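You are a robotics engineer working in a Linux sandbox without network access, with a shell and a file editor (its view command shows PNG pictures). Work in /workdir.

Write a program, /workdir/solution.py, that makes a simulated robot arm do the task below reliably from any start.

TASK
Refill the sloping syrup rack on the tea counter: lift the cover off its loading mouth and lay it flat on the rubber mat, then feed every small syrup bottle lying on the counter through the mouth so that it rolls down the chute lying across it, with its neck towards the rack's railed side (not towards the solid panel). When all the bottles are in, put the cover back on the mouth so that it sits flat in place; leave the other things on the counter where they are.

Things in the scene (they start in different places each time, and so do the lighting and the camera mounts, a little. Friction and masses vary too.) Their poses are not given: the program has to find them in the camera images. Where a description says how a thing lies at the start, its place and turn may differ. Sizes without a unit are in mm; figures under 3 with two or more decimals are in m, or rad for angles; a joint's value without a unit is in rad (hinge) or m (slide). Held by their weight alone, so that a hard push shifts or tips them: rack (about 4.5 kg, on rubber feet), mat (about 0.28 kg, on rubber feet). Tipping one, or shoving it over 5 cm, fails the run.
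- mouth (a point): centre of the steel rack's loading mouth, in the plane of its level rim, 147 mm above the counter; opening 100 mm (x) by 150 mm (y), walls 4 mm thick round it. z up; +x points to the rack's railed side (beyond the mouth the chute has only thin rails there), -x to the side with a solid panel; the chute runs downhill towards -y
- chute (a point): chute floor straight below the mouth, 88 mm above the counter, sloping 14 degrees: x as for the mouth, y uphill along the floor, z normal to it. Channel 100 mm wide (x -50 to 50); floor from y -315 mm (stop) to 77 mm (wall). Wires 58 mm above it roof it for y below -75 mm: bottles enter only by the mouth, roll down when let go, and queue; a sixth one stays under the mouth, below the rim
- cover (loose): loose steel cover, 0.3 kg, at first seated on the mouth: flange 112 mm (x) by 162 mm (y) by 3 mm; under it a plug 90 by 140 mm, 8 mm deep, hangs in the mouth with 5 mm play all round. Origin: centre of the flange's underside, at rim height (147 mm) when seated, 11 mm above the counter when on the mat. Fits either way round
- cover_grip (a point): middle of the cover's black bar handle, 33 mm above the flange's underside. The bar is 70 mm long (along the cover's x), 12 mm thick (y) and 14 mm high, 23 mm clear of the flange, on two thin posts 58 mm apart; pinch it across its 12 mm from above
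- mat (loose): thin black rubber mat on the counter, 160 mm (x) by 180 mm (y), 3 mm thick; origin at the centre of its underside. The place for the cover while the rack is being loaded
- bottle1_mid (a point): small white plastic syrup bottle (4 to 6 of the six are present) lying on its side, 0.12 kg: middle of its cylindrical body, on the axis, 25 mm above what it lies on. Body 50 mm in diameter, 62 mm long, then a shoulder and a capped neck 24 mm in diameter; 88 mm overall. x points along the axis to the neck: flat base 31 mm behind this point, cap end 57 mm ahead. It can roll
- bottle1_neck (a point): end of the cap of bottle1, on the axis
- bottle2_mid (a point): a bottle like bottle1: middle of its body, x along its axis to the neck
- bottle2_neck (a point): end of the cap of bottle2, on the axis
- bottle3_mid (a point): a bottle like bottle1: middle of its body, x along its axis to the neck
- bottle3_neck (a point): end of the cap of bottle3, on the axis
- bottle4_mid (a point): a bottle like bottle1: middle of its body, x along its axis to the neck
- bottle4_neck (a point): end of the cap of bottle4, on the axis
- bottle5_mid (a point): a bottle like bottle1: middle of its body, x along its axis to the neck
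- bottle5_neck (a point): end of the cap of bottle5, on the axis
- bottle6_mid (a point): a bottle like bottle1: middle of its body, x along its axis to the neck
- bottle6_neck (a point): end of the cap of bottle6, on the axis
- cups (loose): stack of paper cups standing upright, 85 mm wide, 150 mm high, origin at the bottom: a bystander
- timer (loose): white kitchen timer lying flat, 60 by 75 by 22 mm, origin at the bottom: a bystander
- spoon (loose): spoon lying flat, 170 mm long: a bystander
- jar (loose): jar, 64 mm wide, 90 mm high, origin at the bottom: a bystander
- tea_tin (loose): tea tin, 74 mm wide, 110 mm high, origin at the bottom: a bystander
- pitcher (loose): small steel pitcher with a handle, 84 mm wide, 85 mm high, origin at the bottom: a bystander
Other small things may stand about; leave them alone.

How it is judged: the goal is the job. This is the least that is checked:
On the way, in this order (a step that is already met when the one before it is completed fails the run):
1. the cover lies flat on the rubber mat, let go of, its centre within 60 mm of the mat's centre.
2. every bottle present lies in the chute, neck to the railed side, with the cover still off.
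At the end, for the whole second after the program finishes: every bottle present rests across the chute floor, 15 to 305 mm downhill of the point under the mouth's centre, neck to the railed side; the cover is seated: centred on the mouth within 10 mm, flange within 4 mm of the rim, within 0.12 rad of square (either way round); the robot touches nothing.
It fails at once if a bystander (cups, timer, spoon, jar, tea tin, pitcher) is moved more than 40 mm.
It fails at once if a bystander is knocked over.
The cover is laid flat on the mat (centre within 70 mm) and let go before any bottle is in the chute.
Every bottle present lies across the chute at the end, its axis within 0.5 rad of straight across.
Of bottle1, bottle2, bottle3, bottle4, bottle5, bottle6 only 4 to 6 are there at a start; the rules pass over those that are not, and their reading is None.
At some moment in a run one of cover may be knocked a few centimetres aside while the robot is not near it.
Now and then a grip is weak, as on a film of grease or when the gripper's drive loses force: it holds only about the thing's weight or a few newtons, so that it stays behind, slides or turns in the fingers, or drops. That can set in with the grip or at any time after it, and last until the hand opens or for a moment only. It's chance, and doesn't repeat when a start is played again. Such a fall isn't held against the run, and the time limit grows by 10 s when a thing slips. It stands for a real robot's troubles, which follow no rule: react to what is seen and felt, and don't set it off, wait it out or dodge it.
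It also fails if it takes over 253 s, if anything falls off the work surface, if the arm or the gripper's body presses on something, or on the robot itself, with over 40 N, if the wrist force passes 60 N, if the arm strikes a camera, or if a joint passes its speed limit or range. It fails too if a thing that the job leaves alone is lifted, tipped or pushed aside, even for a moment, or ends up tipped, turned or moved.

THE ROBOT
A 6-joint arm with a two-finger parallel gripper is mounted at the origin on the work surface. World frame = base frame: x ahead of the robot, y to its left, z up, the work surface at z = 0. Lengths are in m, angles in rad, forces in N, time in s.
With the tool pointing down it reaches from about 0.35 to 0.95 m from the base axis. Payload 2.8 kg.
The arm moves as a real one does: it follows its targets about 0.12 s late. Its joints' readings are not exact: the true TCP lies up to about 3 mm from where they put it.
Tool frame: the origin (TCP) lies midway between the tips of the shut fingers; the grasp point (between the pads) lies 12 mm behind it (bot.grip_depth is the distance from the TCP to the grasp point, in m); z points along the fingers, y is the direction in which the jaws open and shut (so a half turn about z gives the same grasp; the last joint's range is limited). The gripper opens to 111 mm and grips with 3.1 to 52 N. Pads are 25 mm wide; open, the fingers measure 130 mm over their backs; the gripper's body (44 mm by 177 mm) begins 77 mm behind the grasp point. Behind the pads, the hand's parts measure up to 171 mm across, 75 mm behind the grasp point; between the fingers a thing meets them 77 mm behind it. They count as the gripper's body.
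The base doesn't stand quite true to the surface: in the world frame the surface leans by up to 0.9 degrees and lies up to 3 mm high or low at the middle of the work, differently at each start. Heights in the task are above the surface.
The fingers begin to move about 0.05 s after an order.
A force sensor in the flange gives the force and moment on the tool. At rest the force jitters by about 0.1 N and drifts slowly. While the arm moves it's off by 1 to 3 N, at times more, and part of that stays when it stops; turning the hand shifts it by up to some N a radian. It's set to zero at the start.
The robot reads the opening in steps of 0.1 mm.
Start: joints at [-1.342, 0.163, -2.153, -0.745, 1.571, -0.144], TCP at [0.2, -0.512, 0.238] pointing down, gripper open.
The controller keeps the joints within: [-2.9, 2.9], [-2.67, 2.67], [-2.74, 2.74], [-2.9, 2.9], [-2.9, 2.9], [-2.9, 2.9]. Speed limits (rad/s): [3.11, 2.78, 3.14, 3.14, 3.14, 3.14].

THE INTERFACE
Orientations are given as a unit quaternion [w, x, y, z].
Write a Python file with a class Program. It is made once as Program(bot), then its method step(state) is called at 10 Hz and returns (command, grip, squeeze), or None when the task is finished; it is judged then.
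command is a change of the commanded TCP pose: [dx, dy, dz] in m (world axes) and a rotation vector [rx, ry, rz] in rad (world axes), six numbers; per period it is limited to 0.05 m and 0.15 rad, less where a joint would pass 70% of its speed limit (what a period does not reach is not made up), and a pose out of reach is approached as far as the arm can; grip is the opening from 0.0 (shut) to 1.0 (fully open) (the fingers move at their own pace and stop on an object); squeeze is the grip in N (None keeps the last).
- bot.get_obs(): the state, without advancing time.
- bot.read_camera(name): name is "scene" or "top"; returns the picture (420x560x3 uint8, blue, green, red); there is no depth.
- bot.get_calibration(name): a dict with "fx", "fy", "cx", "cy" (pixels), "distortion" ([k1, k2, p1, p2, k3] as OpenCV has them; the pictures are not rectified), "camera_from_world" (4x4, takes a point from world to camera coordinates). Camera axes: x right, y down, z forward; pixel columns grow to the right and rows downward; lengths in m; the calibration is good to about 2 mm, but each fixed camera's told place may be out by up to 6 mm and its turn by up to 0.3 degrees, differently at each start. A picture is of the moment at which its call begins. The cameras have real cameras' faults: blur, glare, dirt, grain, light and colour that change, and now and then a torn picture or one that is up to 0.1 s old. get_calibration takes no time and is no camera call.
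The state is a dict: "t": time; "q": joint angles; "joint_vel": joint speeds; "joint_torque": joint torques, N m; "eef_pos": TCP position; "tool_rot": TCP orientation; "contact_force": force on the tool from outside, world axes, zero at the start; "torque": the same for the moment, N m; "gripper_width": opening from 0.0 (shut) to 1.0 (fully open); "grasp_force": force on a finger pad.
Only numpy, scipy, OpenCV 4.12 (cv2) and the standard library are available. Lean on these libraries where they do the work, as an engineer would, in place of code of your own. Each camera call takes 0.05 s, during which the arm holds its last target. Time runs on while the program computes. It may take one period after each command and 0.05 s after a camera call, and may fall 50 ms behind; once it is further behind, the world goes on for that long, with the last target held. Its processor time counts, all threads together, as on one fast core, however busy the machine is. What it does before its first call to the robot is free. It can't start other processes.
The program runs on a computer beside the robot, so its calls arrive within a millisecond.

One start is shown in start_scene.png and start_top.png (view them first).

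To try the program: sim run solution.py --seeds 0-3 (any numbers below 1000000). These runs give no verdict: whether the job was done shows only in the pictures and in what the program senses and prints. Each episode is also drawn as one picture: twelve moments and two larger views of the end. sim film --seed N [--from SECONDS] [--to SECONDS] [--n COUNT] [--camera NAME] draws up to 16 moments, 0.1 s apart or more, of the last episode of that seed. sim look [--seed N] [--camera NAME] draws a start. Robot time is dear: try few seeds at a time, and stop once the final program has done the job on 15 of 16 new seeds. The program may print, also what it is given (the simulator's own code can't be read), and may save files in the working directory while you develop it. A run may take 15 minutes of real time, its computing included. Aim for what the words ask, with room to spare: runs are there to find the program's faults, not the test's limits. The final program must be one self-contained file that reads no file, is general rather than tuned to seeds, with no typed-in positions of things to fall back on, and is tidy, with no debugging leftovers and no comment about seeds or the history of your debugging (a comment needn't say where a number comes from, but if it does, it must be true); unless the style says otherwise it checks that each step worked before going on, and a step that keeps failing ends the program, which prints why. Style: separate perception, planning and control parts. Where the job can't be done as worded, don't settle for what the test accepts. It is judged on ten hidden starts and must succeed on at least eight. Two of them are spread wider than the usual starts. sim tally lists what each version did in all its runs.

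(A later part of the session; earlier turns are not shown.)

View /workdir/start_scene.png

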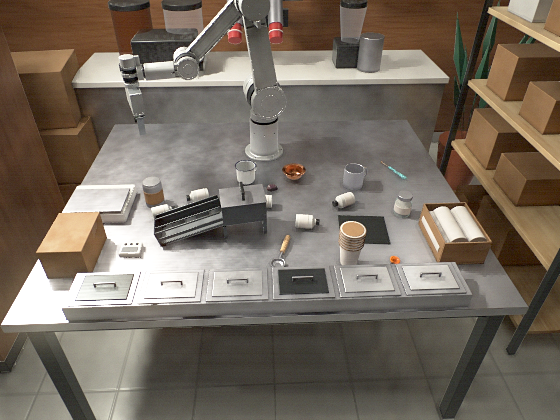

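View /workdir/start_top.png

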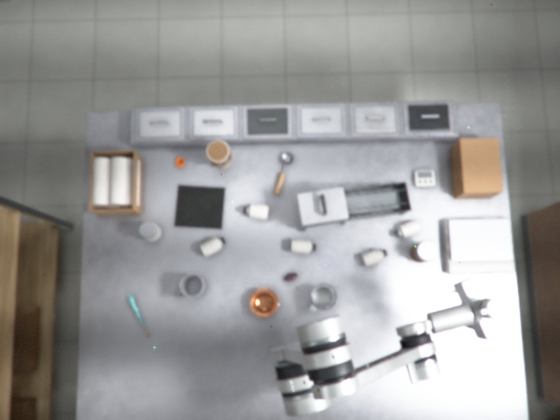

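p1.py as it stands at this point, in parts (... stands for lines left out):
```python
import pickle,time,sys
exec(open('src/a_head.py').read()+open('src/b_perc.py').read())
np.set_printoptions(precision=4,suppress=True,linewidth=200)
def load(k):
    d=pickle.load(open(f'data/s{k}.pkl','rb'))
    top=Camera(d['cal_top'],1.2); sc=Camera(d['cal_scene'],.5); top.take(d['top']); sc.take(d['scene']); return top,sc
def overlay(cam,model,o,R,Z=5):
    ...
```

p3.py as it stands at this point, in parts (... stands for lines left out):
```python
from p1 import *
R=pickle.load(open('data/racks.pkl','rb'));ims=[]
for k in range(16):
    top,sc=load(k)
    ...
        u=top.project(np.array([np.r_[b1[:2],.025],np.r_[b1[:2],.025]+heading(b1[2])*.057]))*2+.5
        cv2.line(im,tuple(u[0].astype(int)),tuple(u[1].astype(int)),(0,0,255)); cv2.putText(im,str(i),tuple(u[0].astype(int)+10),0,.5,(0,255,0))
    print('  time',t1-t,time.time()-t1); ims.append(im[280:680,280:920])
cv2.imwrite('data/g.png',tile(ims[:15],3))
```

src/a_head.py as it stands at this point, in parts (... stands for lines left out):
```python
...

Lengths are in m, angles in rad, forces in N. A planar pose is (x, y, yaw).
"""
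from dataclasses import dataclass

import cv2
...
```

```bash
cd /workdir; cat > src/b_perc.py <<'E'
# ----------------------------------------------------------------------------- perception

class Model:
    """Convex parts and their shadows, painted in the order in which they are added.

    Every face has a vector of weights over a few appearance channels. A picture of the thing
    is taken to be some mix of those channels, so a fit does not depend on the lighting.
    """

    def __init__(self, by_depth=False):
        self.by_depth = by_depth
        self.corners, self.normals, self.weights, self.tones = [], [], [], []
        self.shadows = {}

    def face(self, corners, normal, weights, tone):
        """tone: rough brightness against the counter, for the coarse search."""
        self.corners.append(np.array(corners, float))
        self.normals.append(np.array(normal, float))
        self.weights.append(weights)
        self.tones.append(tone)

    def shadow(self, name, boxes, ground):
        """The shadows that some convex sets of points cast on the plane z = ground."""
        for points in boxes:
            self.shadows[len(self.corners)] = points, ground
            self.face(np.tile([0, 0, ground], (4, 1)), (0, 0, 1), {name: 1}, -0.3)

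    def box(self, name, lo, hi, tone, place=lambda p: p):
        for axis in range(3):
            for side, bound in ((-1, lo), (1, hi)):
                a, b = (axis + 1) % 3, (axis + 2) % 3
                corners = np.zeros((4, 3))
                corners[:, axis] = bound[axis]
                corners[:, a] = lo[a], hi[a], hi[a], lo[a]
                corners[:, b] = lo[b], lo[b], hi[b], hi[b]
                normal = place(side * np.eye(3)[axis]) - place(np.zeros(3))
                self.face(place(corners), normal, {(name, axis == 2): 1}, tone)

    def lathe(self, name, profile, tone, shaded=False, place=lambda p: p):
        """A surface of revolution about x, from a list of (x, radius) in the order of rising x."""
        rings = revolve(profile)
        for (x0, r0), (x1, r1), a, b in zip(profile, profile[1:], rings, rings[1:]):
            for i in range(len(a) - 1):
                outward = RING[i] + RING[i + 1]
                normal = outward / np.linalg.norm(outward) * (x1 - x0) + [r0 - r1, 0, 0]
                normal = place(normal / np.linalg.norm(normal)) - place(np.zeros(3))
                weights = {name: 1}
                if shaded:
                    weights.update({(name, k): normal[k] for k in range(3)})
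                self.face(place(np.array([a[i], a[i + 1], b[i + 1], b[i]])), normal, weights, tone)

    def finish(self):
        self.corners, self.normals = np.array(self.corners), np.array(self.normals)
        self.channels = list(dict.fromkeys(k for w in self.weights for k in w))
        self.table = np.array([[w.get(k, 0) for k in self.channels] for w in self.weights], np.float32)
        self.tones = np.array(self.tones, np.float32)[:, None]
        self.solid = np.array([i not in self.shadows for i in range(len(self.corners))])
        return self


RING = np.array([(0, np.cos(a), np.sin(a)) for a in np.linspace(0, 2 * np.pi, 17)])


def revolve(profile):
    return np.array([RING * radius + [x, 0, 0] for x, radius in profile])


def box_corners(lo, hi):
    return np.array(list(product(*zip(lo, hi))), float)


def on_chute(points):
    """From the chute's frame to the rack's, whose origin is on the counter below the mouth."""
    return Rotation.from_euler("x", CHUTE_SLOPE).apply(points) + [0, 0, CHUTE_Z]


def add_cover(model, z):
    fx, fy = FLANGE_HALF
    bar = (-0.035, -0.006, z + BAR_Z - 0.007), (0.035, 0.006, z + BAR_Z + 0.007)
    posts = [((x - 0.003, -0.003, z + 0.003), (x + 0.003, 0.003, z + BAR_Z)) for x in (-0.029, 0.029)]
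    model.box("flange", (-fx, -fy, z), (fx, fy, z + 0.003), 0.1)
    model.shadow("bar shadow", [box_corners(*b) for b in posts + [bar]], z + 0.003)
    for part in posts + [bar]:
        model.box("bar", *part, -0.6)
    return model


def rack_model(covered):
    m = Model()
    end, start = CHUTE_END, -0.070
    hopper = (-0.054, -0.079, 0.066), (0.054, 0.079, RIM_Z)
    chute = on_chute(box_corners((-0.055, end, -0.006), (0.055, start, 0.050)))
    m.shadow("shadow", [box_corners(*hopper), chute], 0)
    m.box("floor", (-0.050, end, -0.006), (0.050, 0.070, 0), -0.5, on_chute)
    m.box("stop", (-0.053, end - 0.002, -0.006), (0.053, end + 0.002, 0.055), -1, on_chute)
    m.box("panel", (-0.055, end, -0.006), (-0.051, start, 0.055), -1, on_chute)
    for low, high in ((0, 0.020), (0.038, 0.050)):
        m.box("rail", (0.051, end, low), (0.055, start, high), -1, on_chute)
    for x in (-0.025, 0.025):
        m.box("wire", (x - 0.0015, end, 0.059), (x + 0.0015, start, 0.062), -1, on_chute)
    for x, y in product((-0.050, 0.050), (-0.073, 0.073)):
        m.box("leg", (x - 0.005, y - 0.005, 0), (x + 0.005, y + 0.005, 0.066), -0.8)
    m.box("hopper", *hopper, -0.8)
    return (add_cover(m, RIM_Z) if covered else m).finish()


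def bottle_model():
    m = Model(by_depth=True)
    body = [(BOTTLE_BASE, 0), (BOTTLE_BASE, BOTTLE_R), (0.031, BOTTLE_R), (0.036, 0.017), (0.044, 0.010)]
    cap = [(0.044, 0.012), (BOTTLE_TIP - 0.001, 0.012), (BOTTLE_TIP - 0.001, 0)]
    m.shadow("shadow", [revolve(p).reshape(-1, 3) for p in (body, cap)], -BOTTLE_R)
    m.lathe("body", body, 0.3, shaded=True)
    m.lathe("cap", cap, -0.6)
    return m.finish()


def mat_model():
    m = Model()
    m.box("mat", (*-MAT_HALF, 0), (*MAT_HALF, MAT_THICKNESS), -1)
    return m.finish()


RACK, COVER, BOTTLE, MAT = rack_model(True), add_cover(Model(), 0).finish(), bottle_model(), mat_model()


class Placed(NamedTuple):
    """A model somewhere in the world. slant: how far its shadow falls in x and y per unit of height."""
    model: Model
    origin: np.ndarray
    rotation: np.ndarray
    slant: np.ndarray = np.zeros(2)

    @property
    def corners(self):
        return self.model.corners @ self.rotation.T + self.origin


def level(model, pose, z, slant=np.zeros(2)):
    return Placed(model, np.r_[pose[:2], z], turn(pose[2]), slant)


class Camera:
    """A fixed camera. Its told place is corrected once the true place of the rack is known."""

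    def __init__(self, calibration, blur):
        c = calibration
        self.focal, self.centre = np.array([c["fx"], c["fy"]]), np.array([c["cx"], c["cy"]])
        self.matrix = np.array([[c["fx"], 0, c["cx"]], [0, c["fy"], c["cy"]], [0, 0, 1]])
        self.distortion = np.array(c["distortion"], float)
        pose = np.array(c["camera_from_world"])
        self.rotation = pose[:3, :3]
        self.position = -self.rotation.T @ pose[:3, 3]
        self.blur = blur
        self.colour = self.grey = None

    def take(self, frames):
        """The median of several frames removes torn pictures and most of the grain."""
        picture = np.median(frames, axis=0).astype(np.float32)
        self.colour = cv2.undistort(picture, self.matrix, self.distortion)
        self.grey = self.colour.mean(axis=2)

    def project(self, points):
        p = (points - self.position) @ self.rotation.T
        return p[..., :2] / p[..., 2:] * self.focal + self.centre

    def window(self, points, margin):
        """The part of the picture around some points: (left, top, right, bottom)."""
        pixels = self.project(points.reshape(-1, 3))
        size = self.grey.shape[::-1]
        lo = np.clip(pixels.min(axis=0) - margin, 0, np.subtract(size, 2)).astype(int)
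        hi = np.clip(pixels.max(axis=0) + margin + 1, lo + 2, size).astype(int)
        return (*lo, *hi)

    def render(self, thing, window, table, zoom=4):
        """Paint a thing into a window: one layer for each column of the table of face values."""
        model, (left, top, right, bottom) = thing.model, window

        def fixed_point(points):
            return np.round(((self.project(points) - (left, top) + 0.5) * zoom - 0.5) * 16).astype(np.int32)

        corners = thing.corners
        towards = self.position - corners.mean(axis=1)
        order = np.flatnonzero(np.einsum("ij,ij->i", model.normals @ thing.rotation.T, towards) > 0)
        if model.by_depth:
            order = order[np.lexsort((-np.linalg.norm(towards[order], axis=1), model.solid[order]))]
        outlines = list(fixed_point(corners))
        for i, (points, ground) in model.shadows.items():
            fall = np.outer(points[:, 2] - ground, np.r_[thing.slant, -1])
            outlines[i] = cv2.convexHull(fixed_point(points @ thing.rotation.T + thing.origin + fall))
        ids = np.zeros(((bottom - top) * zoom, (right - left) * zoom), np.uint8)
        for i in order:
            cv2.fillConvexPoly(ids, outlines[i], int(i) + 1, cv2.LINE_8, 4)
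        lookup = np.zeros((table.shape[1], 256), np.float32)
        lookup[:, 1:len(table) + 1] = table.T
        return [cv2.resize(cv2.LUT(ids, row), (right - left, bottom - top), interpolation=cv2.INTER_AREA)
                for row in lookup]

    def silhouette(self, thing, margin, window=None):
        window = window or (0, 0, *self.grey.shape[::-1])
        mask = self.render(thing, window, thing.model.solid[:, None], zoom=1)[0]
        return cv2.dilate(mask, cv2.getStructuringElement(cv2.MORPH_ELLIPSE, (2 * margin + 1,) * 2)) > 0


def smooth(image, sigma):
    return cv2.GaussianBlur(image, (0, 0), sigma, borderType=cv2.BORDER_REPLICATE)


def detail(image, fine=0.8, coarse=2.5):
    """Band pass: keeps the outlines, drops grain, glare and soft shadows."""
    return smooth(image, fine) - smooth(image, coarse)


class Match:
    """Compares one camera's picture with a model at places near a first guess."""

    def __init__(self, camera, guess, hidden=None, margin=4, band=(0.8, 2.5), zoom=4):
        self.camera, self.band, self.zoom = camera, band, zoom
        self.window = left, top, right, bottom = camera.window(guess.corners, margin + 5)
        self.mask = camera.silhouette(guess, margin, self.window)
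        total = self.mask.sum()
        if hidden is not None:
            self.mask &= ~hidden[top:bottom, left:right]
        self.visible = self.mask.sum() / max(total, 1)
        self.seen = detail(camera.grey[top:bottom, left:right], *band)[self.mask].astype(float)
        self.norm = np.linalg.norm(self.seen) + 1e-6
        self.mix = {}

    def residual(self, thing):
        """What the best mix of the model's channels leaves unexplained, as a share of the picture."""
        layers = self.camera.render(thing, self.window, thing.model.table, self.zoom)
        band = np.hypot(self.band, self.camera.blur)
        basis = np.array([detail(a, *band)[self.mask] for a in layers], float)
        mix = np.linalg.solve(basis @ basis.T + 3e-3 * np.eye(len(basis)), basis @ self.seen)
        self.mix = dict(zip(thing.model.channels, mix))
        return (self.seen - mix @ basis) / self.norm

    def score(self, thing):
        return 1 - np.sum(self.residual(thing) ** 2)


def minimise(residual, start, steps, rounds=6):
    """Least squares with central differences over steps that are wide enough for a pixel grid."""
    start, steps = np.array(start, float), np.array(steps, float)

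    def scaled(u):
        return residual(start + u * steps)

    def jacobian(u):
        return np.array([(scaled(u + e) - scaled(u - e)) / 2 for e in np.eye(len(u))]).T

    found = least_squares(scaled, np.zeros(len(start)), jacobian, x_scale=4.0, max_nfev=rounds, ftol=3e-3)
    return start + found.x * steps


class Fit(NamedTuple):
    pose: np.ndarray
    score: float
    mix: dict


def fit_level(camera, model, pose, z, slant, hidden=None):
    """Refine the planar pose of a thing at a known height. The score runs from 0 to 1."""
    size = np.abs(model.corners[..., :2]).max()
    steps = np.array([0.0015, 0.0015, 0.002 / size])
    for _ in range(3):
        match = Match(camera, level(model, pose, z), hidden)
        if match.visible < 0.3:
            return Fit(np.array(pose), 0.0, {})
        guess, pose = pose, minimise(lambda p: match.residual(level(model, p, z, slant)), pose, steps)
        if np.all(np.abs(pose - guess) < 2 * steps):
            break
    score = match.score(level(model, pose, z, slant))
    return Fit(pose, score, match.mix)


def find_slant(cameras, rack_poses):
    """The direction of the main light, from the rack's shadow."""
    matches = [Match(c, level(RACK, p, 0), margin=30, band=(1.5, 5), zoom=1) for c, p in zip(cameras, rack_poses)]

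    def score(slant):
        return sum(m.score(level(RACK, p, 0, slant)) - (m.mix["shadow"] > 0) for m, p in zip(matches, rack_poses))

    best = np.zeros(2)
    for step, count in ((0.25, 5), (0.1, 1), (0.04, 1)):
        best = max((best + step * np.array(k) for k in product(range(-count, count + 1), repeat=2)), key=score)
    return best


def search(camera, model, z, slant, yaws, bounds, count, cell=0.004, coarse=0.012, hidden=None, plausible=None):
    """Coarse search by template matching in a bird's-eye view. Returns planar poses, best first.

    bounds: (x0, y0, x1, y1) of the model's origin. The template is the model in its rough tones,
    or, given a test of which mixes are plausible, the best mix of its channels.
    """
    middle = np.array([(bounds[0] + bounds[2]) / 2, (bounds[1] + bounds[3]) / 2])
    half = int((np.linalg.norm(model.corners[..., :2], axis=-1).max() + 0.02) / cell)
    height = z + np.mean(model.corners[..., 2].max(axis=1))

    def grid(xs, ys):
        points = np.stack(np.broadcast_arrays(xs[:, None], ys[None, :], height), axis=-1)
        return camera.project(points).astype(np.float32)

    xs = bounds[0] + cell * np.arange(-half, int((bounds[2] - bounds[0]) / cell) + half + 1)
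    ys = bounds[1] + cell * np.arange(-half, int((bounds[3] - bounds[1]) / cell) + half + 1)
    band = (0.003 / cell, coarse / cell)
    view = detail(cv2.remap(np.log(camera.grey + 20), grid(xs, ys), None, cv2.INTER_LINEAR), *band)
    if hidden is not None:
        view *= 1 - cv2.remap(hidden.astype(np.float32), grid(xs, ys), None, cv2.INTER_LINEAR)
    offsets = cell * np.arange(-half, half + 1)
    patch = grid(middle[0] + offsets, middle[1] + offsets)
    corner = np.floor(patch.min(axis=(0, 1)))
    window = (*corner.astype(int), *np.ceil(patch.max(axis=(0, 1)) + 1).astype(int))
    table = np.c_[model.solid, model.table if plausible else model.tones]
    scores = []
    for yaw in yaws:
        layers = camera.render(level(model, (*middle, yaw), z, slant), window, table, 2)
        body, *layers = (cv2.remap(smooth(a, camera.blur), patch - corner, None, cv2.INTER_LINEAR) for a in layers)
        near = cv2.dilate((body > 0.5).astype(np.float32), np.ones((3, 3)), iterations=int(0.01 / cell + 0.5))
        basis = np.array([detail(a, *band) * near for a in layers])
        dots = np.array([cv2.matchTemplate(view, b, cv2.TM_CCORR) for b in basis])
        gram = np.tensordot(basis, basis, ((1, 2), (1, 2))) + 3e-3 * np.eye(len(basis), dtype=np.float32)
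        mix = np.tensordot(np.linalg.inv(gram), dots, 1)
        allowed = plausible(dict(zip(model.channels, mix))) if plausible else mix[0] > 0
        scores.append(allowed * (mix * dots).sum(axis=0) / cv2.matchTemplate(view ** 2 + 1e-4, near, cv2.TM_CCORR))
    best, which = np.max(scores, axis=0), np.argmax(scores, axis=0)
    peaks = np.argwhere((best == maximum_filter(best, int(0.04 / cell))) & (best > 0))
    peaks = sorted(peaks, key=lambda p: -best[tuple(p)])[:count]
    return [(np.array([xs[i + half], ys[j + half], yaws[which[i, j]]]), best[i, j]) for i, j in peaks]


def looks_like_bottle(mix):
    """A dark cap on a body that is lighter on top than the cap and than its own flanks."""
    top = mix["body"] + mix["body", 2]
    return (mix["cap"] < 0) & (top > 0.5 * mix["cap"]) & (mix["body", 2] > -0.4 * mix["cap"])


E
sed -i 's/^from dataclasses import dataclass/from itertools import product\nfrom typing import NamedTuple/' src/a_head.py
cat > p1.py <<'E'
import pickle,time,sys
exec(open('src/a_head.py').read()+open('src/b_perc.py').read())
np.set_printoptions(precision=4,suppress=True,linewidth=200)
def load(k):
    d=pickle.load(open(f'data/s{k}.pkl','rb'))
    top=Camera(d['cal_top'],1.3); sc=Camera(d['cal_scene'],.45); top.take(d['top']); sc.take(d['scene']); return top,sc
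def tile(ims,n):
    h=max(i.shape[0] for i in ims);w=max(i.shape[1] for i in ims)
    ims=[np.pad(i,((0,h-i.shape[0]),(0,w-i.shape[1]),(0,0))) for i in ims]
    while len(ims)%n: ims.append(ims[0]*0)
    return np.vstack([np.hstack(ims[i:i+n]) for i in range(0,len(ims),n)])
E
cat > p3.py <<'E'
from p1 import *
from multiprocessing import Pool
R=pickle.load(open('data/racks.pkl','rb'));ims=[]
def one(k):
    top,sc=load(k);t=time.time();o=[]
    sl=find_slant((top,sc),R[k]);t1=time.time()
    p,s,_=fit_level(top,RACK,R[k][0],0,sl); q,s2,_=fit_level(sc,RACK,R[k][1],0,sl)
    o.append(f'{k} {sl} {p} {q-p} {s:.2f} {s2:.2f} {t1-t:.2f} {time.time()-t1:.2f}')
    hid=sc.silhouette(level(RACK,q,0),2)
    sc.position[:2]-=(q-p)[:2]-[.004,0]
    t=time.time()
    c=search(top,BOTTLE,.025,sl,np.arange(-np.pi,np.pi,np.pi/12),(.25,-.55,.85,.55),10,plausible=looks_like_bottle);t1=time.time()
    im=cv2.resize(top.colour.astype('uint8'),None,fx=2,fy=2,interpolation=cv2.INTER_CUBIC)
    for i,(b,v) in enumerate(c):
        b1,s1,mix=fit_level(top,BOTTLE,b,.025,sl); b2,s2,_=fit_level(sc,BOTTLE,b1,.025,sl,hid)
        f1=fit_level(top,BOTTLE,b1+np.r_[heading(b1[2])[:2]*.006,np.pi],.025,sl); f2=fit_level(sc,BOTTLE,f1.pose,.025,sl,hid)
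        if i<8: o.append('    %d %.2f top %.2f/%.2f sc %.2f/%.2f'%(i,v,s1,f1.score,s2,f2.score)+f' {b1} {b2-b1} {np.round(list(mix.values()))}')
        if s1<.6: continue
        u=top.project(np.array([np.r_[b1[:2],.025],np.r_[b1[:2],.025]+heading(b1[2])*.057]))*2+.5
        cv2.line(im,tuple(u[0].astype(int)),tuple(u[1].astype(int)),(0,0,255)); cv2.putText(im,str(i),tuple(u[0].astype(int)+10),0,.5,(0,255,0))
    o.append(f'  time {t1-t:.2f} {time.time()-t1:.2f}'); return '\n'.join(o),im[280:680,280:920]
r=Pool(4).map(one,range(16))
for a,_ in r: print(a)
cv2.imwrite('data/g.png',tile([b for _,b in r][1:],3))
E
time OMP_NUM_THREADS=1 python3 p3.py
```

View /workdir/data/g.png

```text
0 [ 0.6  -0.89] [ 0.637  -0.005  -0.0531] [-0.0064  0.0012  0.0467] 0.82 0.70 1.97 0.34
    0 0.92 top 0.95/0.83 sc 0.00/0.00 [ 0.542  -0.049   1.7651] [0. 0. 0.] [-17. -23.  51.  20.  87. -41.]
    1 0.90 top 0.90/0.80 sc 0.92/0.91 [ 0.503  -0.4028 -0.6031] [0.0079 0.0012 0.0001] [-17. -27. -57.  31.  70. -60.]
    2 0.88 top 0.88/0.74 sc 0.85/0.61 [ 0.3072  0.3072 -0.2943] [-0.0073  0.0057 -0.056 ] [-55. -49. -26.  38.  95. -76.]
    3 0.87 top 0.90/0.84 sc 0.86/0.69 [ 0.5201  0.1965 -1.3047] [0.0011 0.0037 0.0294] [ -7. -30. -14.  -6.  81. -24.]
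    4 0.76 top 0.53/0.37 sc 0.00/0.00 [ 0.6277 -0.2845 -2.9812] [0. 0. 0.] [-39. -22.   1. -21.  28. -13.]
    5 0.67 top 0.48/0.47 sc 0.09/0.06 [ 0.8073 -0.2342 -1.6498] [ 0.0026  0.0007 -0.288 ] [-14. -22.  -0. -25.  15.  -3.]
    6 0.65 top 0.62/0.62 sc 0.22/0.36 [0.3445 0.0296 1.7826] [ 0.0112 -0.0044  0.0687] [  4. -55.  38. -28.  58.   1.]
    7 0.61 top 0.51/0.50 sc 0.46/0.13 [ 0.3362 -0.4814  2.6118] [0.0095 0.0185 0.209 ] [  22.   51. -103.   -9.    8.  -15.]
  time 0.15 1.14
1 [-0.4  -0.69] [0.6836 0.093  0.1564] [0.0097 0.0025 0.0294] 0.72 0.58 2.04 0.27
    0 0.93 top 0.94/0.78 sc 0.87/0.68 [ 0.4819 -0.0027 -1.4897] [0.0021 0.0001 0.0427] [-31.  -5. -37.  25.  61. -56.]
    1 0.90 top 0.93/0.80 sc 0.94/0.90 [ 0.4009 -0.4348  1.5456] [ 0.0062  0.0023 -0.0682] [-22.   5.  30. -20.  40. -46.]
    2 0.90 top 0.94/0.76 sc 0.85/0.73 [ 0.4468 -0.1093 -0.6989] [ 0.0038 -0.0019 -0.007 ] [-20.   5.   3.  39.  62. -45.]
    3 0.89 top 0.95/0.80 sc 0.93/0.62 [ 0.4698 -0.3094  0.9405] [ 0.0046  0.0019 -0.0324] [-17.  -3.  41.  12.  57. -46.]
    4 0.88 top 0.89/0.71 sc 0.84/0.77 [ 0.411   0.133  -0.8603] [ 0.0038 -0.0021  0.0465] [-37.   3. -33.  46.  58. -56.]
    5 0.86 top 0.91/0.61 sc 0.87/0.42 [0.4794 0.2044 0.3143] [ 0.0038 -0.0033  0.0167] [-37. -31.  11.  -1.  67. -79.]
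    6 0.70 top 0.50/0.78 sc 0.25/0.08 [0.844  0.5486 1.7479] [-0.0147 -0.0032 -0.4418] [-37. -65. -43. -51.  52. -42.]
    7 0.68 top 0.65/0.39 sc 0.00/0.00 [ 0.6586  0.1418 -1.4398] [0. 0. 0.] [-32. -76.  54.  18.  82.  15.]
  time 0.15 1.26
2 [-0.21  0.9 ] [ 0.5235 -0.0157 -0.0244] [-0.0072  0.001   0.0383] 0.77 0.57 1.90 0.76
    0 0.89 top 0.92/0.80 sc 0.90/0.81 [ 0.4214 -0.4203  1.291 ] [0.0114 0.0025 0.005 ] [ -5.  -3.  40.  -0.  57. -29.]
    1 0.88 top 0.94/0.79 sc 0.82/0.75 [ 0.599  -0.4074  1.2951] [ 0.0085  0.0031 -0.0364] [ -1.   4.  34.  14.  52. -37.]
    2 0.88 top 0.92/0.71 sc 0.96/0.94 [ 0.3717 -0.2717 -0.4496] [0.0098 0.0029 0.0762] [  0.   6.  -8.  28.  62. -26.]
    3 0.80 top 0.87/0.79 sc 0.89/0.71 [0.4196 0.0891 0.7039] [ 0.0015  0.0035 -0.0421] [  7.  -2.  32.  19.  76. -31.]
    4 0.77 top 0.84/0.71 sc 0.88/0.48 [0.4799 0.2054 0.3846] [-0.0081  0.0021 -0.0402] [  7. -15. -94.  21.  80. -39.]
    5 0.72 top 0.55/0.42 sc 0.09/0.46 [ 0.5455 -0.3529 -3.1744] [-0.001  -0.001  -0.0565] [-49. -59.  29.  16.  65.  -1.]
    6 0.71 top 0.62/0.52 sc 0.00/0.00 [0.4846 0.013  1.5611] [0. 0. 0.] [  3. -30.   5. -26.  32.  -9.]
    7 0.65 top 0.52/0.30 sc 0.34/0.46 [0.5393 0.4132 1.2498] [ 0.002   0.0009 -0.0018] [-54. -13. -12. -13.  11. -14.]
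  time 0.21 1.26
3 [ 0.81 -0.5 ] [0.5221 0.1309 0.2777] [ 0.021  -0.0105  0.0274] 0.84 0.67 2.24 0.23
    0 0.90 top 0.90/0.77 sc 0.88/0.73 [ 0.5183 -0.2913 -1.0443] [-0.002   0.0016 -0.0007] [-15. -26. -64. -19.  87. -53.]
    1 0.89 top 0.94/0.72 sc 0.82/0.66 [0.3565 0.2568 1.689 ] [ 0.0006 -0.0002  0.0683] [-44. -26.  -0.  29. 104. -71.]
    2 0.88 top 0.90/0.76 sc 0.93/0.82 [ 0.4805 -0.4285 -1.2326] [-0.0026  0.0008  0.0657] [ -7.  -7. -37. -15.  67. -48.]
    3 0.84 top 0.88/0.84 sc 0.00/0.00 [ 0.4247  0.0415 -0.0615] [0. 0. 0.] [-45. -18. -37.  25.  87. -45.]
    4 0.67 top 0.44/0.29 sc 0.00/0.00 [ 0.6095 -0.142  -2.683 ] [0. 0. 0.] [-44. -52.  13. -44.  42. -31.]
    5 0.66 top 0.60/0.56 sc 0.00/0.00 [ 0.4933  0.1877 -2.849 ] [0. 0. 0.] [ 11.   2. -61.   8.  12.  -2.]
    6 0.65 top 0.65/0.67 sc 0.08/0.04 [ 0.7898 -0.2322 -1.4104] [-0.0042 -0.0044  0.028 ] [-25.  -7.  -7.  -8.   9.   0.]
    7 0.64 top 0.51/0.60 sc 0.24/0.29 [0.8457 0.162  1.5792] [-0.0025 -0.003  -0.0992] [ 13. -84.  50.  28. 117.  -2.]
  time 0.14 1.07
4 [0. 0.] [0.6968 0.113  0.0437] [ 0.0033 -0.0044  0.042 ] 0.83 0.64 1.83 0.24
    0 0.88 top 0.93/0.72 sc 0.76/0.67 [ 0.396  -0.3554  1.6942] [ 0.0061 -0.0046  0.012 ] [-24.  -1.  32.   1.  73. -57.]
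    1 0.87 top 0.91/0.73 sc 0.92/0.76 [ 0.464   0.077  -1.5082] [-0.0045 -0.0009  0.0529] [-30.   7. -32. -13.  83. -40.]
    2 0.86 top 0.90/0.78 sc 0.92/0.84 [ 0.4113 -0.2079 -1.1111] [ 0.0003 -0.0038  0.0637] [-16.  14. -65.  -8.  78. -40.]
    3 0.85 top 0.93/0.82 sc 0.86/0.79 [ 0.4888 -0.3957 -1.7233] [ 0.0096 -0.0018  0.0149] [ -5.  15. -60. -17.  68. -38.]
    4 0.63 top 0.59/0.65 sc 0.59/0.61 [ 0.7678 -0.0889 -1.7011] [ 0.001  -0.0021  0.1574] [ 11.  58. -62.  44. -87. -39.]
    5 0.63 top 0.63/0.57 sc 0.41/0.39 [ 0.8073 -0.1174  1.5774] [0.0161 0.0026 0.1007] [ 26. -15.  20.  60.  20.  12.]
    6 0.63 top 0.52/0.36 sc 0.40/0.47 [ 0.7613  0.0615 -1.5133] [-0.0004 -0.0003 -0.0338] [   3.   24. -115.   15.   -6.  -33.]
    7 0.62 top 0.58/0.51 sc 0.51/0.56 [ 0.7844 -0.1139  1.5961] [-0.0033  0.0019 -0.1224] [-39. -35.  26. -27.  63.   8.]
  time 0.14 1.15
5 [ 0.1  -0.06] [0.6894 0.0682 0.0799] [ 0.0004 -0.0045  0.0232] 0.90 0.77 1.81 0.22
    0 0.89 top 0.89/0.68 sc 0.00/0.00 [ 0.51    0.034  -0.2615] [0. 0. 0.] [-39. -15. -70.  -8.  77. -48.]
    1 0.87 top 0.91/0.71 sc 0.78/0.55 [ 0.5783 -0.2677  1.3343] [0.0047 0.002  0.0818] [-28. -12.  -7.  25.  60. -47.]
    2 0.87 top 0.88/0.50 sc 0.81/0.74 [ 0.4622 -0.1337 -0.186 ] [-0.001   0.0022  0.0537] [-93. -16. -54.   3.  51. -55.]
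    3 0.87 top 0.90/0.57 sc 0.70/0.53 [ 0.4777 -0.4328  0.0581] [0.0012 0.001  0.029 ] [-19.  -3. -42.   1.  45. -47.]
    4 0.82 top 0.83/0.55 sc 0.61/0.55 [ 0.4295 -0.33   -0.3494] [0.0033 0.0041 0.017 ] [-40. -30. -72.   3.  71. -52.]
    5 0.81 top 0.88/0.72 sc 0.63/0.41 [0.3675 0.3421 1.5017] [0.0058 0.0017 0.1149] [-21.   4. -27.  34.  82. -48.]
    6 0.61 top 0.48/0.36 sc 0.55/0.50 [ 0.3715 -0.471   1.5954] [-0.0006  0.0155  0.0476] [ -3.   9. -60.   4.   7. -26.]
    7 0.60 top 0.53/0.53 sc 0.40/0.37 [ 0.7736 -0.0737  1.8289] [-0.0038  0.001  -0.2489] [ -8.  -1. -22. -33.  -2. -66.]
  time 0.14 1.22
6 [-0.86 -0.35] [0.6095 0.0174 0.0327] [-0.0068  0.0044  0.0261] 0.84 0.42 1.91 0.47
    0 0.93 top 0.94/0.71 sc 0.96/0.91 [ 0.4282 -0.1876 -1.0131] [-0.0004  0.0042  0.0285] [-34. -12. -12.  48.  73. -48.]
    1 0.92 top 0.94/0.82 sc 0.96/0.81 [ 0.3736 -0.3429 -2.3319] [-0.0002  0.0017  0.0441] [-29. -19. -31.   5.  79. -50.]
    2 0.90 top 0.87/0.78 sc 0.00/0.00 [ 0.4726 -0.0824  1.7921] [0. 0. 0.] [ -7. -46.  31.   8. 126. -31.]
    3 0.90 top 0.91/0.66 sc 0.96/0.84 [0.4181 0.2731 1.8838] [-0.0113  0.0041 -0.0476] [-35. -12. -30. -42.  63. -61.]
    4 0.89 top 0.95/0.70 sc 0.95/0.75 [0.4219 0.1114 0.3452] [-0.008   0.0044  0.0256] [-40. -19.   9. -27.  70. -78.]
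    5 0.89 top 0.95/0.73 sc 0.96/0.89 [ 0.4782 -0.4398 -0.8728] [ 0.0022  0.0022 -0.005 ] [-18.   2.   6.  41.  63. -41.]
    6 0.88 top 0.80/0.76 sc 0.47/0.41 [ 0.7014 -0.1021 -1.6581] [-0.0106  0.0026 -0.0054] [ -76. -107.   37.   31.  115.   -4.]
    7 0.74 top 0.74/0.50 sc 0.28/0.50 [ 0.6846  0.3962 -1.6451] [-0.0099 -0.0025  0.0005] [ -83. -151.   84.   32.  159.    9.]
  time 0.14 1.12
7 [-0.06  0.  ] [ 0.6185  0.0105 -0.0255] [-0.0005 -0.0049  0.0157] 0.89 0.74 1.98 0.16
    0 0.90 top 0.92/0.81 sc 0.79/0.34 [ 0.5443 -0.4135  1.8104] [ 0.0066 -0.003   0.0933] [ -7.  -7.   8.   4.  61. -36.]
    1 0.87 top 0.90/0.78 sc 0.86/0.79 [ 0.4476 -0.2516  0.4236] [-0.     -0.0021 -0.0116] [-18. -22. -32.  16.  73. -53.]
    2 0.86 top 0.89/0.72 sc 0.93/0.00 [0.4858 0.089  1.8079] [-0.0066 -0.0002 -0.0249] [  3. -11.  -3.  38.  75. -49.]
    3 0.83 top 0.88/0.71 sc 0.72/0.11 [ 0.4069 -0.1068 -1.3539] [ 0.0004 -0.0009 -0.1291] [ 23. -18. -15. -48.  96. -59.]
    4 0.64 top 0.62/0.57 sc 0.00/0.00 [ 0.6109  0.0673 -3.1682] [0. 0. 0.] [-18.  11. -51.  -4.  -0. -13.]
    5 0.61 top 0.52/0.57 sc 0.69/0.68 [ 0.6863 -0.2716 -1.8361] [-0.0209  0.0089  0.091 ] [-51. -26. -17.  11.  32.   8.]
    6 0.60 top 0.52/0.57 sc 0.19/0.52 [ 0.6955 -0.1563 -1.7322] [ 0.0006 -0.     -0.0069] [-34. -26.  12.   5.  38.  10.]
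    7 0.60 top 0.58/0.50 sc 0.00/0.00 [ 0.6045 -0.0473 -1.6664] [0. 0. 0.] [-37.  15. -60.  -7.  -3.  -6.]
  time 0.14 1.04
8 [-0.19  0.06] [0.5625 0.0333 0.2191] [0.0113 0.0008 0.014 ] 0.85 0.72 1.90 0.30
    0 0.83 top 0.88/0.67 sc 0.83/0.28 [ 0.4101 -0.267  -1.1367] [ 0.0074  0.0025 -0.1088] [ -6. -14.  -4. -20.  46. -43.]
    1 0.83 top 0.85/0.70 sc 0.67/0.59 [0.4972 0.2706 0.3663] [ 0.005  -0.0008 -0.0364] [ -7. -11. -46. -10.  67. -44.]
    2 0.81 top 0.87/0.73 sc 0.85/0.64 [0.4196 0.1574 0.0395] [0.0058 0.0008 0.0018] [ -1.   2. -30. -12.  47. -42.]
    3 0.81 top 0.85/0.64 sc 0.75/0.16 [ 0.5022 -0.3511 -0.5657] [ 0.0025  0.0029 -0.0175] [ -7.  -3. -19.   1.  51. -50.]
    4 0.78 top 0.82/0.68 sc 0.80/0.74 [ 0.4524 -0.1672  0.0506] [0.0065 0.0013 0.059 ] [ -5.   0. -16.   8.  46. -39.]
    5 0.78 top 0.86/0.73 sc 0.00/0.00 [ 0.4422  0.0579 -0.7097] [0. 0. 0.] [ -1.   5.  -7. -14.  66. -31.]
    6 0.64 top 0.48/0.27 sc 0.32/0.30 [ 0.2976  0.1154 -0.138 ] [-0.0012  0.0045 -0.2073] [-39.  -4.  -0.   2.   4.  -0.]
    7 0.62 top 0.60/0.56 sc 0.00/0.00 [ 0.5608 -0.0321 -1.4393] [0. 0. 0.] [-38.   6. -85. -12.   9. -27.]
  time 0.18 1.56
9 [0.21 0.65] [0.6527 0.0554 0.2225] [-0.0026 -0.0007  0.0297] 0.81 0.61 2.09 0.20
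    0 0.86 top 0.89/0.78 sc 0.88/0.64 [ 0.4894 -0.4298  1.147 ] [-0.0003  0.0006 -0.0102] [-13.  16.  13.  13.  72. -74.]
    1 0.82 top 0.89/0.77 sc 0.00/0.00 [ 0.5526 -0.0706 -1.9434] [0. 0. 0.] [  5.  38. -46. -10.  72. -46.]
    2 0.81 top 0.86/0.73 sc 0.81/0.50 [ 0.4168 -0.1186  0.4817] [-0.0012  0.0003  0.0187] [ -6.  31. -20.  18.  73. -47.]
    3 0.78 top 0.84/0.72 sc 0.00/0.00 [0.4801 0.0916 0.2814] [0. 0. 0.] [ -6.  14.  -9.   7.  90. -57.]
    4 0.77 top 0.72/0.71 sc 0.36/0.27 [ 0.7427 -0.2753 -2.9284] [-0.0026 -0.0076  0.0593] [-58. -95.  58.  21. 106.   3.]
    5 0.71 top 0.83/0.67 sc 0.63/0.57 [0.4917 0.2366 2.1757] [-0.0056 -0.0013 -0.0466] [  3.  14.   6.  15.  75. -93.]
    6 0.66 top 0.59/0.25 sc 0.28/0.28 [ 0.372   0.0244 -3.0845] [ 0.0069  0.0065 -0.0601] [ -12.    1. -104.   -1.   -3.  -27.]
    7 0.65 top 0.58/0.42 sc 0.00/0.00 [ 0.7417 -0.1613  1.581 ] [0. 0. 0.] [-22. -38.   2.  49.   6. -39.]
  time 0.14 1.06
10 [0.19 0.  ] [ 0.6857 -0.1153  0.0022] [0.0136 0.0001 0.0333] 0.84 0.48 1.92 0.23
    0 0.88 top 0.89/0.64 sc 0.62/0.47 [ 0.4041 -0.3823  1.6965] [-0.0007 -0.0004  0.0837] [ -4. -33.  36.   5.  93. -70.]
    1 0.88 top 0.93/0.80 sc 0.88/0.66 [ 0.5115 -0.0044  1.5525] [-0.0006  0.0013  0.022 ] [-96. -15.  39.  24. 119. -63.]
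    2 0.88 top 0.90/0.66 sc 0.87/0.76 [ 0.4938 -0.3321  1.5707] [ 0.0002  0.0008 -0.0258] [-37. -35.  36.  22. 109. -68.]
    3 0.84 top 0.88/0.72 sc 0.95/0.81 [ 0.4637 -0.156  -1.9042] [-0.0005  0.0019  0.0538] [ 13.   5. -49. -39.  76. -58.]
    4 0.72 top 0.41/0.29 sc 0.33/0.29 [ 0.3862 -0.2944 -1.3103] [-0.0029 -0.0046 -0.0543] [ -7. -41. -69.  -3.  40.  11.]
    5 0.69 top 0.54/0.56 sc 0.00/0.00 [ 0.5056 -0.183   1.1871] [0. 0. 0.] [ -3. -48.  37. -25.  47.   3.]
    6 0.62 top 0.63/0.57 sc 0.00/0.00 [ 0.632  -0.092   1.4418] [0. 0. 0.] [-28. -44.   2.  36.  24. -41.]
    7 0.61 top 0.54/0.57 sc 0.39/0.39 [0.8447 0.1381 1.6398] [-0.0042  0.0049 -0.0224] [  6. -92.  45.  34. 118.  19.]
  time 0.17 1.51
11 [-0.15  0.1 ] [ 0.5811 -0.0362 -0.0413] [ 0.0098 -0.0063  0.0172] 0.84 0.80 1.87 0.20
    0 0.83 top 0.87/0.57 sc 0.72/0.60 [0.4322 0.0847 0.1666] [ 0.0008  0.0044 -0.0487] [ -3.  -9. -28.  23.  58. -75.]
    1 0.81 top 0.85/0.69 sc 0.84/0.56 [ 0.3317  0.3097 -1.0143] [ 0.0047  0.0004 -0.0329] [ -5.  14.   1. -21.  79. -43.]
    2 0.79 top 0.82/0.68 sc 0.58/0.34 [ 0.434  -0.4762  1.0461] [-0.0013 -0.001   0.0167] [-11. -28.  -9.  42.  99. -49.]
    3 0.76 top 0.82/0.77 sc 0.00/0.00 [ 0.4564 -0.1044  0.3787] [0. 0. 0.] [-13.  -3. -53.  14.  65. -40.]
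    4 0.72 top 0.75/0.60 sc 0.50/0.29 [ 0.3553 -0.4246  0.7818] [-0.0007 -0.0027  0.0693] [-23.  12. -28.   4.  58. -56.]
    5 0.70 top 0.72/0.70 sc 0.61/0.33 [0.6422 0.0042 1.5429] [-0.0082 -0.002  -0.233 ] [ 25.  39. -26.  -8.  31. -10.]
    6 0.67 top 0.63/0.63 sc 0.30/0.34 [ 0.6371 -0.0891 -1.5532] [0.0005 0.0011 0.0332] [ 28.  63.  -3.  17.   9. -47.]
    7 0.66 top 0.49/0.44 sc 0.19/0.18 [ 0.3982  0.2576 -0.5417] [0.0068 0.0015 0.0441] [-66.  17.   1.   2. -24.   2.]
  time 0.14 0.88
12 [-0.04  0.5 ] [ 0.6937 -0.0569  0.0145] [ 0.0056 -0.009   0.0086] 0.84 0.63 1.90 0.42
    0 0.91 top 0.94/0.68 sc 0.90/0.67 [ 0.4051  0.2497 -1.2591] [ 0.0076 -0.0022  0.0467] [-22. -40.  39. -17. 100. -82.]
    1 0.89 top 0.89/0.68 sc 0.00/0.00 [ 0.4907 -0.1095  0.7642] [0. 0. 0.] [-49. -40. -38. -47.  76. -93.]
    2 0.88 top 0.89/0.68 sc 0.73/0.66 [0.4686 0.0379 0.6074] [ 0.0064 -0.0016  0.0352] [-28. -11. -35. -61.  63. -71.]
    3 0.88 top 0.93/0.37 sc 0.89/0.40 [ 0.5021 -0.4024 -0.2038] [-0.0013  0.0003  0.005 ] [ -85. -102.  -20.  -30.   76. -154.]
    4 0.80 top 0.87/0.67 sc 0.78/0.56 [ 0.521  -0.3004  1.3819] [-0.0017 -0.0023  0.0419] [ -83. -103.  -25.  -12.   94. -125.]
    5 0.68 top 0.60/0.62 sc 0.18/0.30 [ 0.3509 -0.4182  1.2819] [ 0.002   0.0064 -0.1915] [ -70.  -24. -165.   12.   56. -100.]
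    6 0.65 top 0.50/0.47 sc 0.28/0.32 [ 0.7682 -0.3534  1.5252] [0.0034 0.0002 0.1599] [-32. -88.  48. -41.  94.   2.]
    7 0.63 top 0.71/0.37 sc 0.20/0.24 [ 0.7249 -0.3979  3.1349] [-0.007  -0.0001  0.3629] [ -82. -177.  101.   40.  189.   19.]
  time 0.14 1.24
13 [-0.54  0.39] [0.6038 0.0036 0.2581] [-0.0014 -0.0021  0.011 ] 0.90 0.69 2.15 0.69
    0 0.92 top 0.90/0.58 sc 0.92/0.73 [ 0.4255 -0.2467 -0.776 ] [0.0045 0.0022 0.0079] [-50. -35.  -2.  26.  72. -88.]
    1 0.87 top 0.92/0.63 sc 0.96/0.48 [ 0.4102 -0.131  -0.6671] [ 0.0059  0.0031 -0.0439] [-46. -32.   2.  27.  73. -82.]
    2 0.86 top 0.97/0.78 sc 0.96/0.55 [0.3291 0.3451 0.0994] [ 0.0078  0.0022 -0.0131] [-31.  -3.  13. -37.  61. -58.]
    3 0.83 top 0.86/0.71 sc 0.90/0.70 [0.5013 0.1613 1.2958] [ 0.0021  0.0014 -0.0085] [-21.   5. -36. -22.  66. -52.]
    4 0.73 top 0.59/0.66 sc 0.18/0.22 [ 0.6631 -0.4076 -1.3116] [ 0.0012 -0.0001 -0.0052] [ 11. -92. -29.   5. 105.  -0.]
    5 0.73 top 0.53/0.54 sc 0.44/0.22 [ 0.3956 -0.47   -0.058 ] [ 0.01    0.0196 -0.4485] [-38. -63.  22. -12.  68.  -7.]
    6 0.69 top 0.61/0.44 sc 0.35/0.20 [ 0.749  -0.2694  1.7586] [-0.0033  0.007  -0.1235] [ -60. -164.   95.  -38.  166.    9.]
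    7 0.68 top 0.63/0.47 sc 0.46/0.28 [ 0.6157  0.246  -0.4066] [-0.0095 -0.0146  0.2216] [-57.   9.  -4.   5.  -8.   0.]
  time 0.19 1.39
14 [-0.04 -0.1 ] [0.6628 0.144  0.0381] [-0.0038 -0.0073  0.0238] 0.79 0.63 1.92 0.22
    0 0.86 top 0.88/0.72 sc 0.91/0.29 [ 0.467  -0.2292  0.3644] [-0.0014  0.0046  0.002 ] [-11. -15.   4.  19.  64. -34.]
    1 0.86 top 0.89/0.70 sc 0.87/0.39 [ 0.5103 -0.3971  0.4423] [-0.0012  0.0046 -0.0199] [ -1. -15.  -5.  23.  60. -40.]
    2 0.85 top 0.86/0.62 sc 0.83/0.60 [ 0.482  -0.0348 -0.4852] [-0.0005  0.0041 -0.0198] [-13. -15. -26.  12.  62. -46.]
    3 0.84 top 0.88/0.71 sc 0.91/0.50 [ 0.4998 -0.3093  0.1403] [-0.0005  0.007   0.0004] [  6. -15. -11.  34.  58. -39.]
    4 0.72 top 0.72/0.42 sc 0.92/0.23 [ 0.3818  0.2192 -0.0898] [-0.0008  0.0139 -0.1282] [-44.  -9. -27.  38.  12. -58.]
    5 0.68 top 0.56/0.40 sc 0.27/0.36 [ 0.3761 -0.5443 -3.1389] [ 0.0081 -0.0023 -0.0429] [ -7. -52.  43.  -4.  64.  -7.]
    6 0.67 top 0.49/0.35 sc 0.00/0.00 [ 0.6735 -0.1528 -3.1038] [0. 0. 0.] [-27. -20.   7. -26.  17. -19.]
    7 0.62 top 0.57/0.60 sc 0.21/0.42 [0.7224 0.1982 1.5055] [ 0.0005  0.0001 -0.0252] [ 19.  22.  -5. -11.   2. -26.]
  time 0.14 1.09
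15 [-0.19  0.6 ] [ 0.6647  0.0267 -0.029 ] [0.0082 0.0028 0.0218] 0.88 0.63 1.82 0.46
    0 0.89 top 0.90/0.78 sc 0.00/0.00 [ 0.495  -0.0017  1.8564] [0. 0. 0.] [-39. -56. -32. -25.  63. -86.]
    1 0.87 top 0.90/0.64 sc 0.86/0.48 [ 0.3279  0.3177 -0.7326] [ 0.0003  0.0033 -0.0018] [-18. -30.  21. -11.  63. -52.]
    2 0.87 top 0.90/0.58 sc 0.87/0.00 [0.5252 0.1191 0.8714] [0.0012 0.0024 0.0323] [-37. -36.  -3. -20.  64. -55.]
    3 0.84 top 0.78/0.73 sc 0.94/0.75 [ 0.3977 -0.2836  2.118 ] [ 0.0103  0.0062 -0.1468] [-59. -56. -24. -15.  38. -89.]
    4 0.84 top 0.76/0.45 sc 0.96/0.76 [ 0.439  -0.1182  0.5629] [0.0092 0.0015 0.023 ] [-34. -69.  -2. -27.  82. -83.]
    5 0.72 top 0.60/0.61 sc 0.10/0.09 [ 0.3782 -0.4212 -0.4326] [0.001  0.002  0.0363] [-57. -30.  30.   5.  51.  -7.]
    6 0.71 top 0.64/0.65 sc 0.09/0.12 [0.8469 0.3009 1.6247] [-0.0008 -0.0005  0.0668] [-27. -26.  -3. -20.  21. -12.]
    7 0.71 top 0.70/0.38 sc 0.22/0.29 [ 0.2813 -0.1585 -1.1059] [0.0151 0.0059 0.0059] [-33.   8.  -5.   2.  -8.   1.]
  time 0.14 1.19

real	0m16.141s
user	0m59.813s
sys	0m0.431s
```

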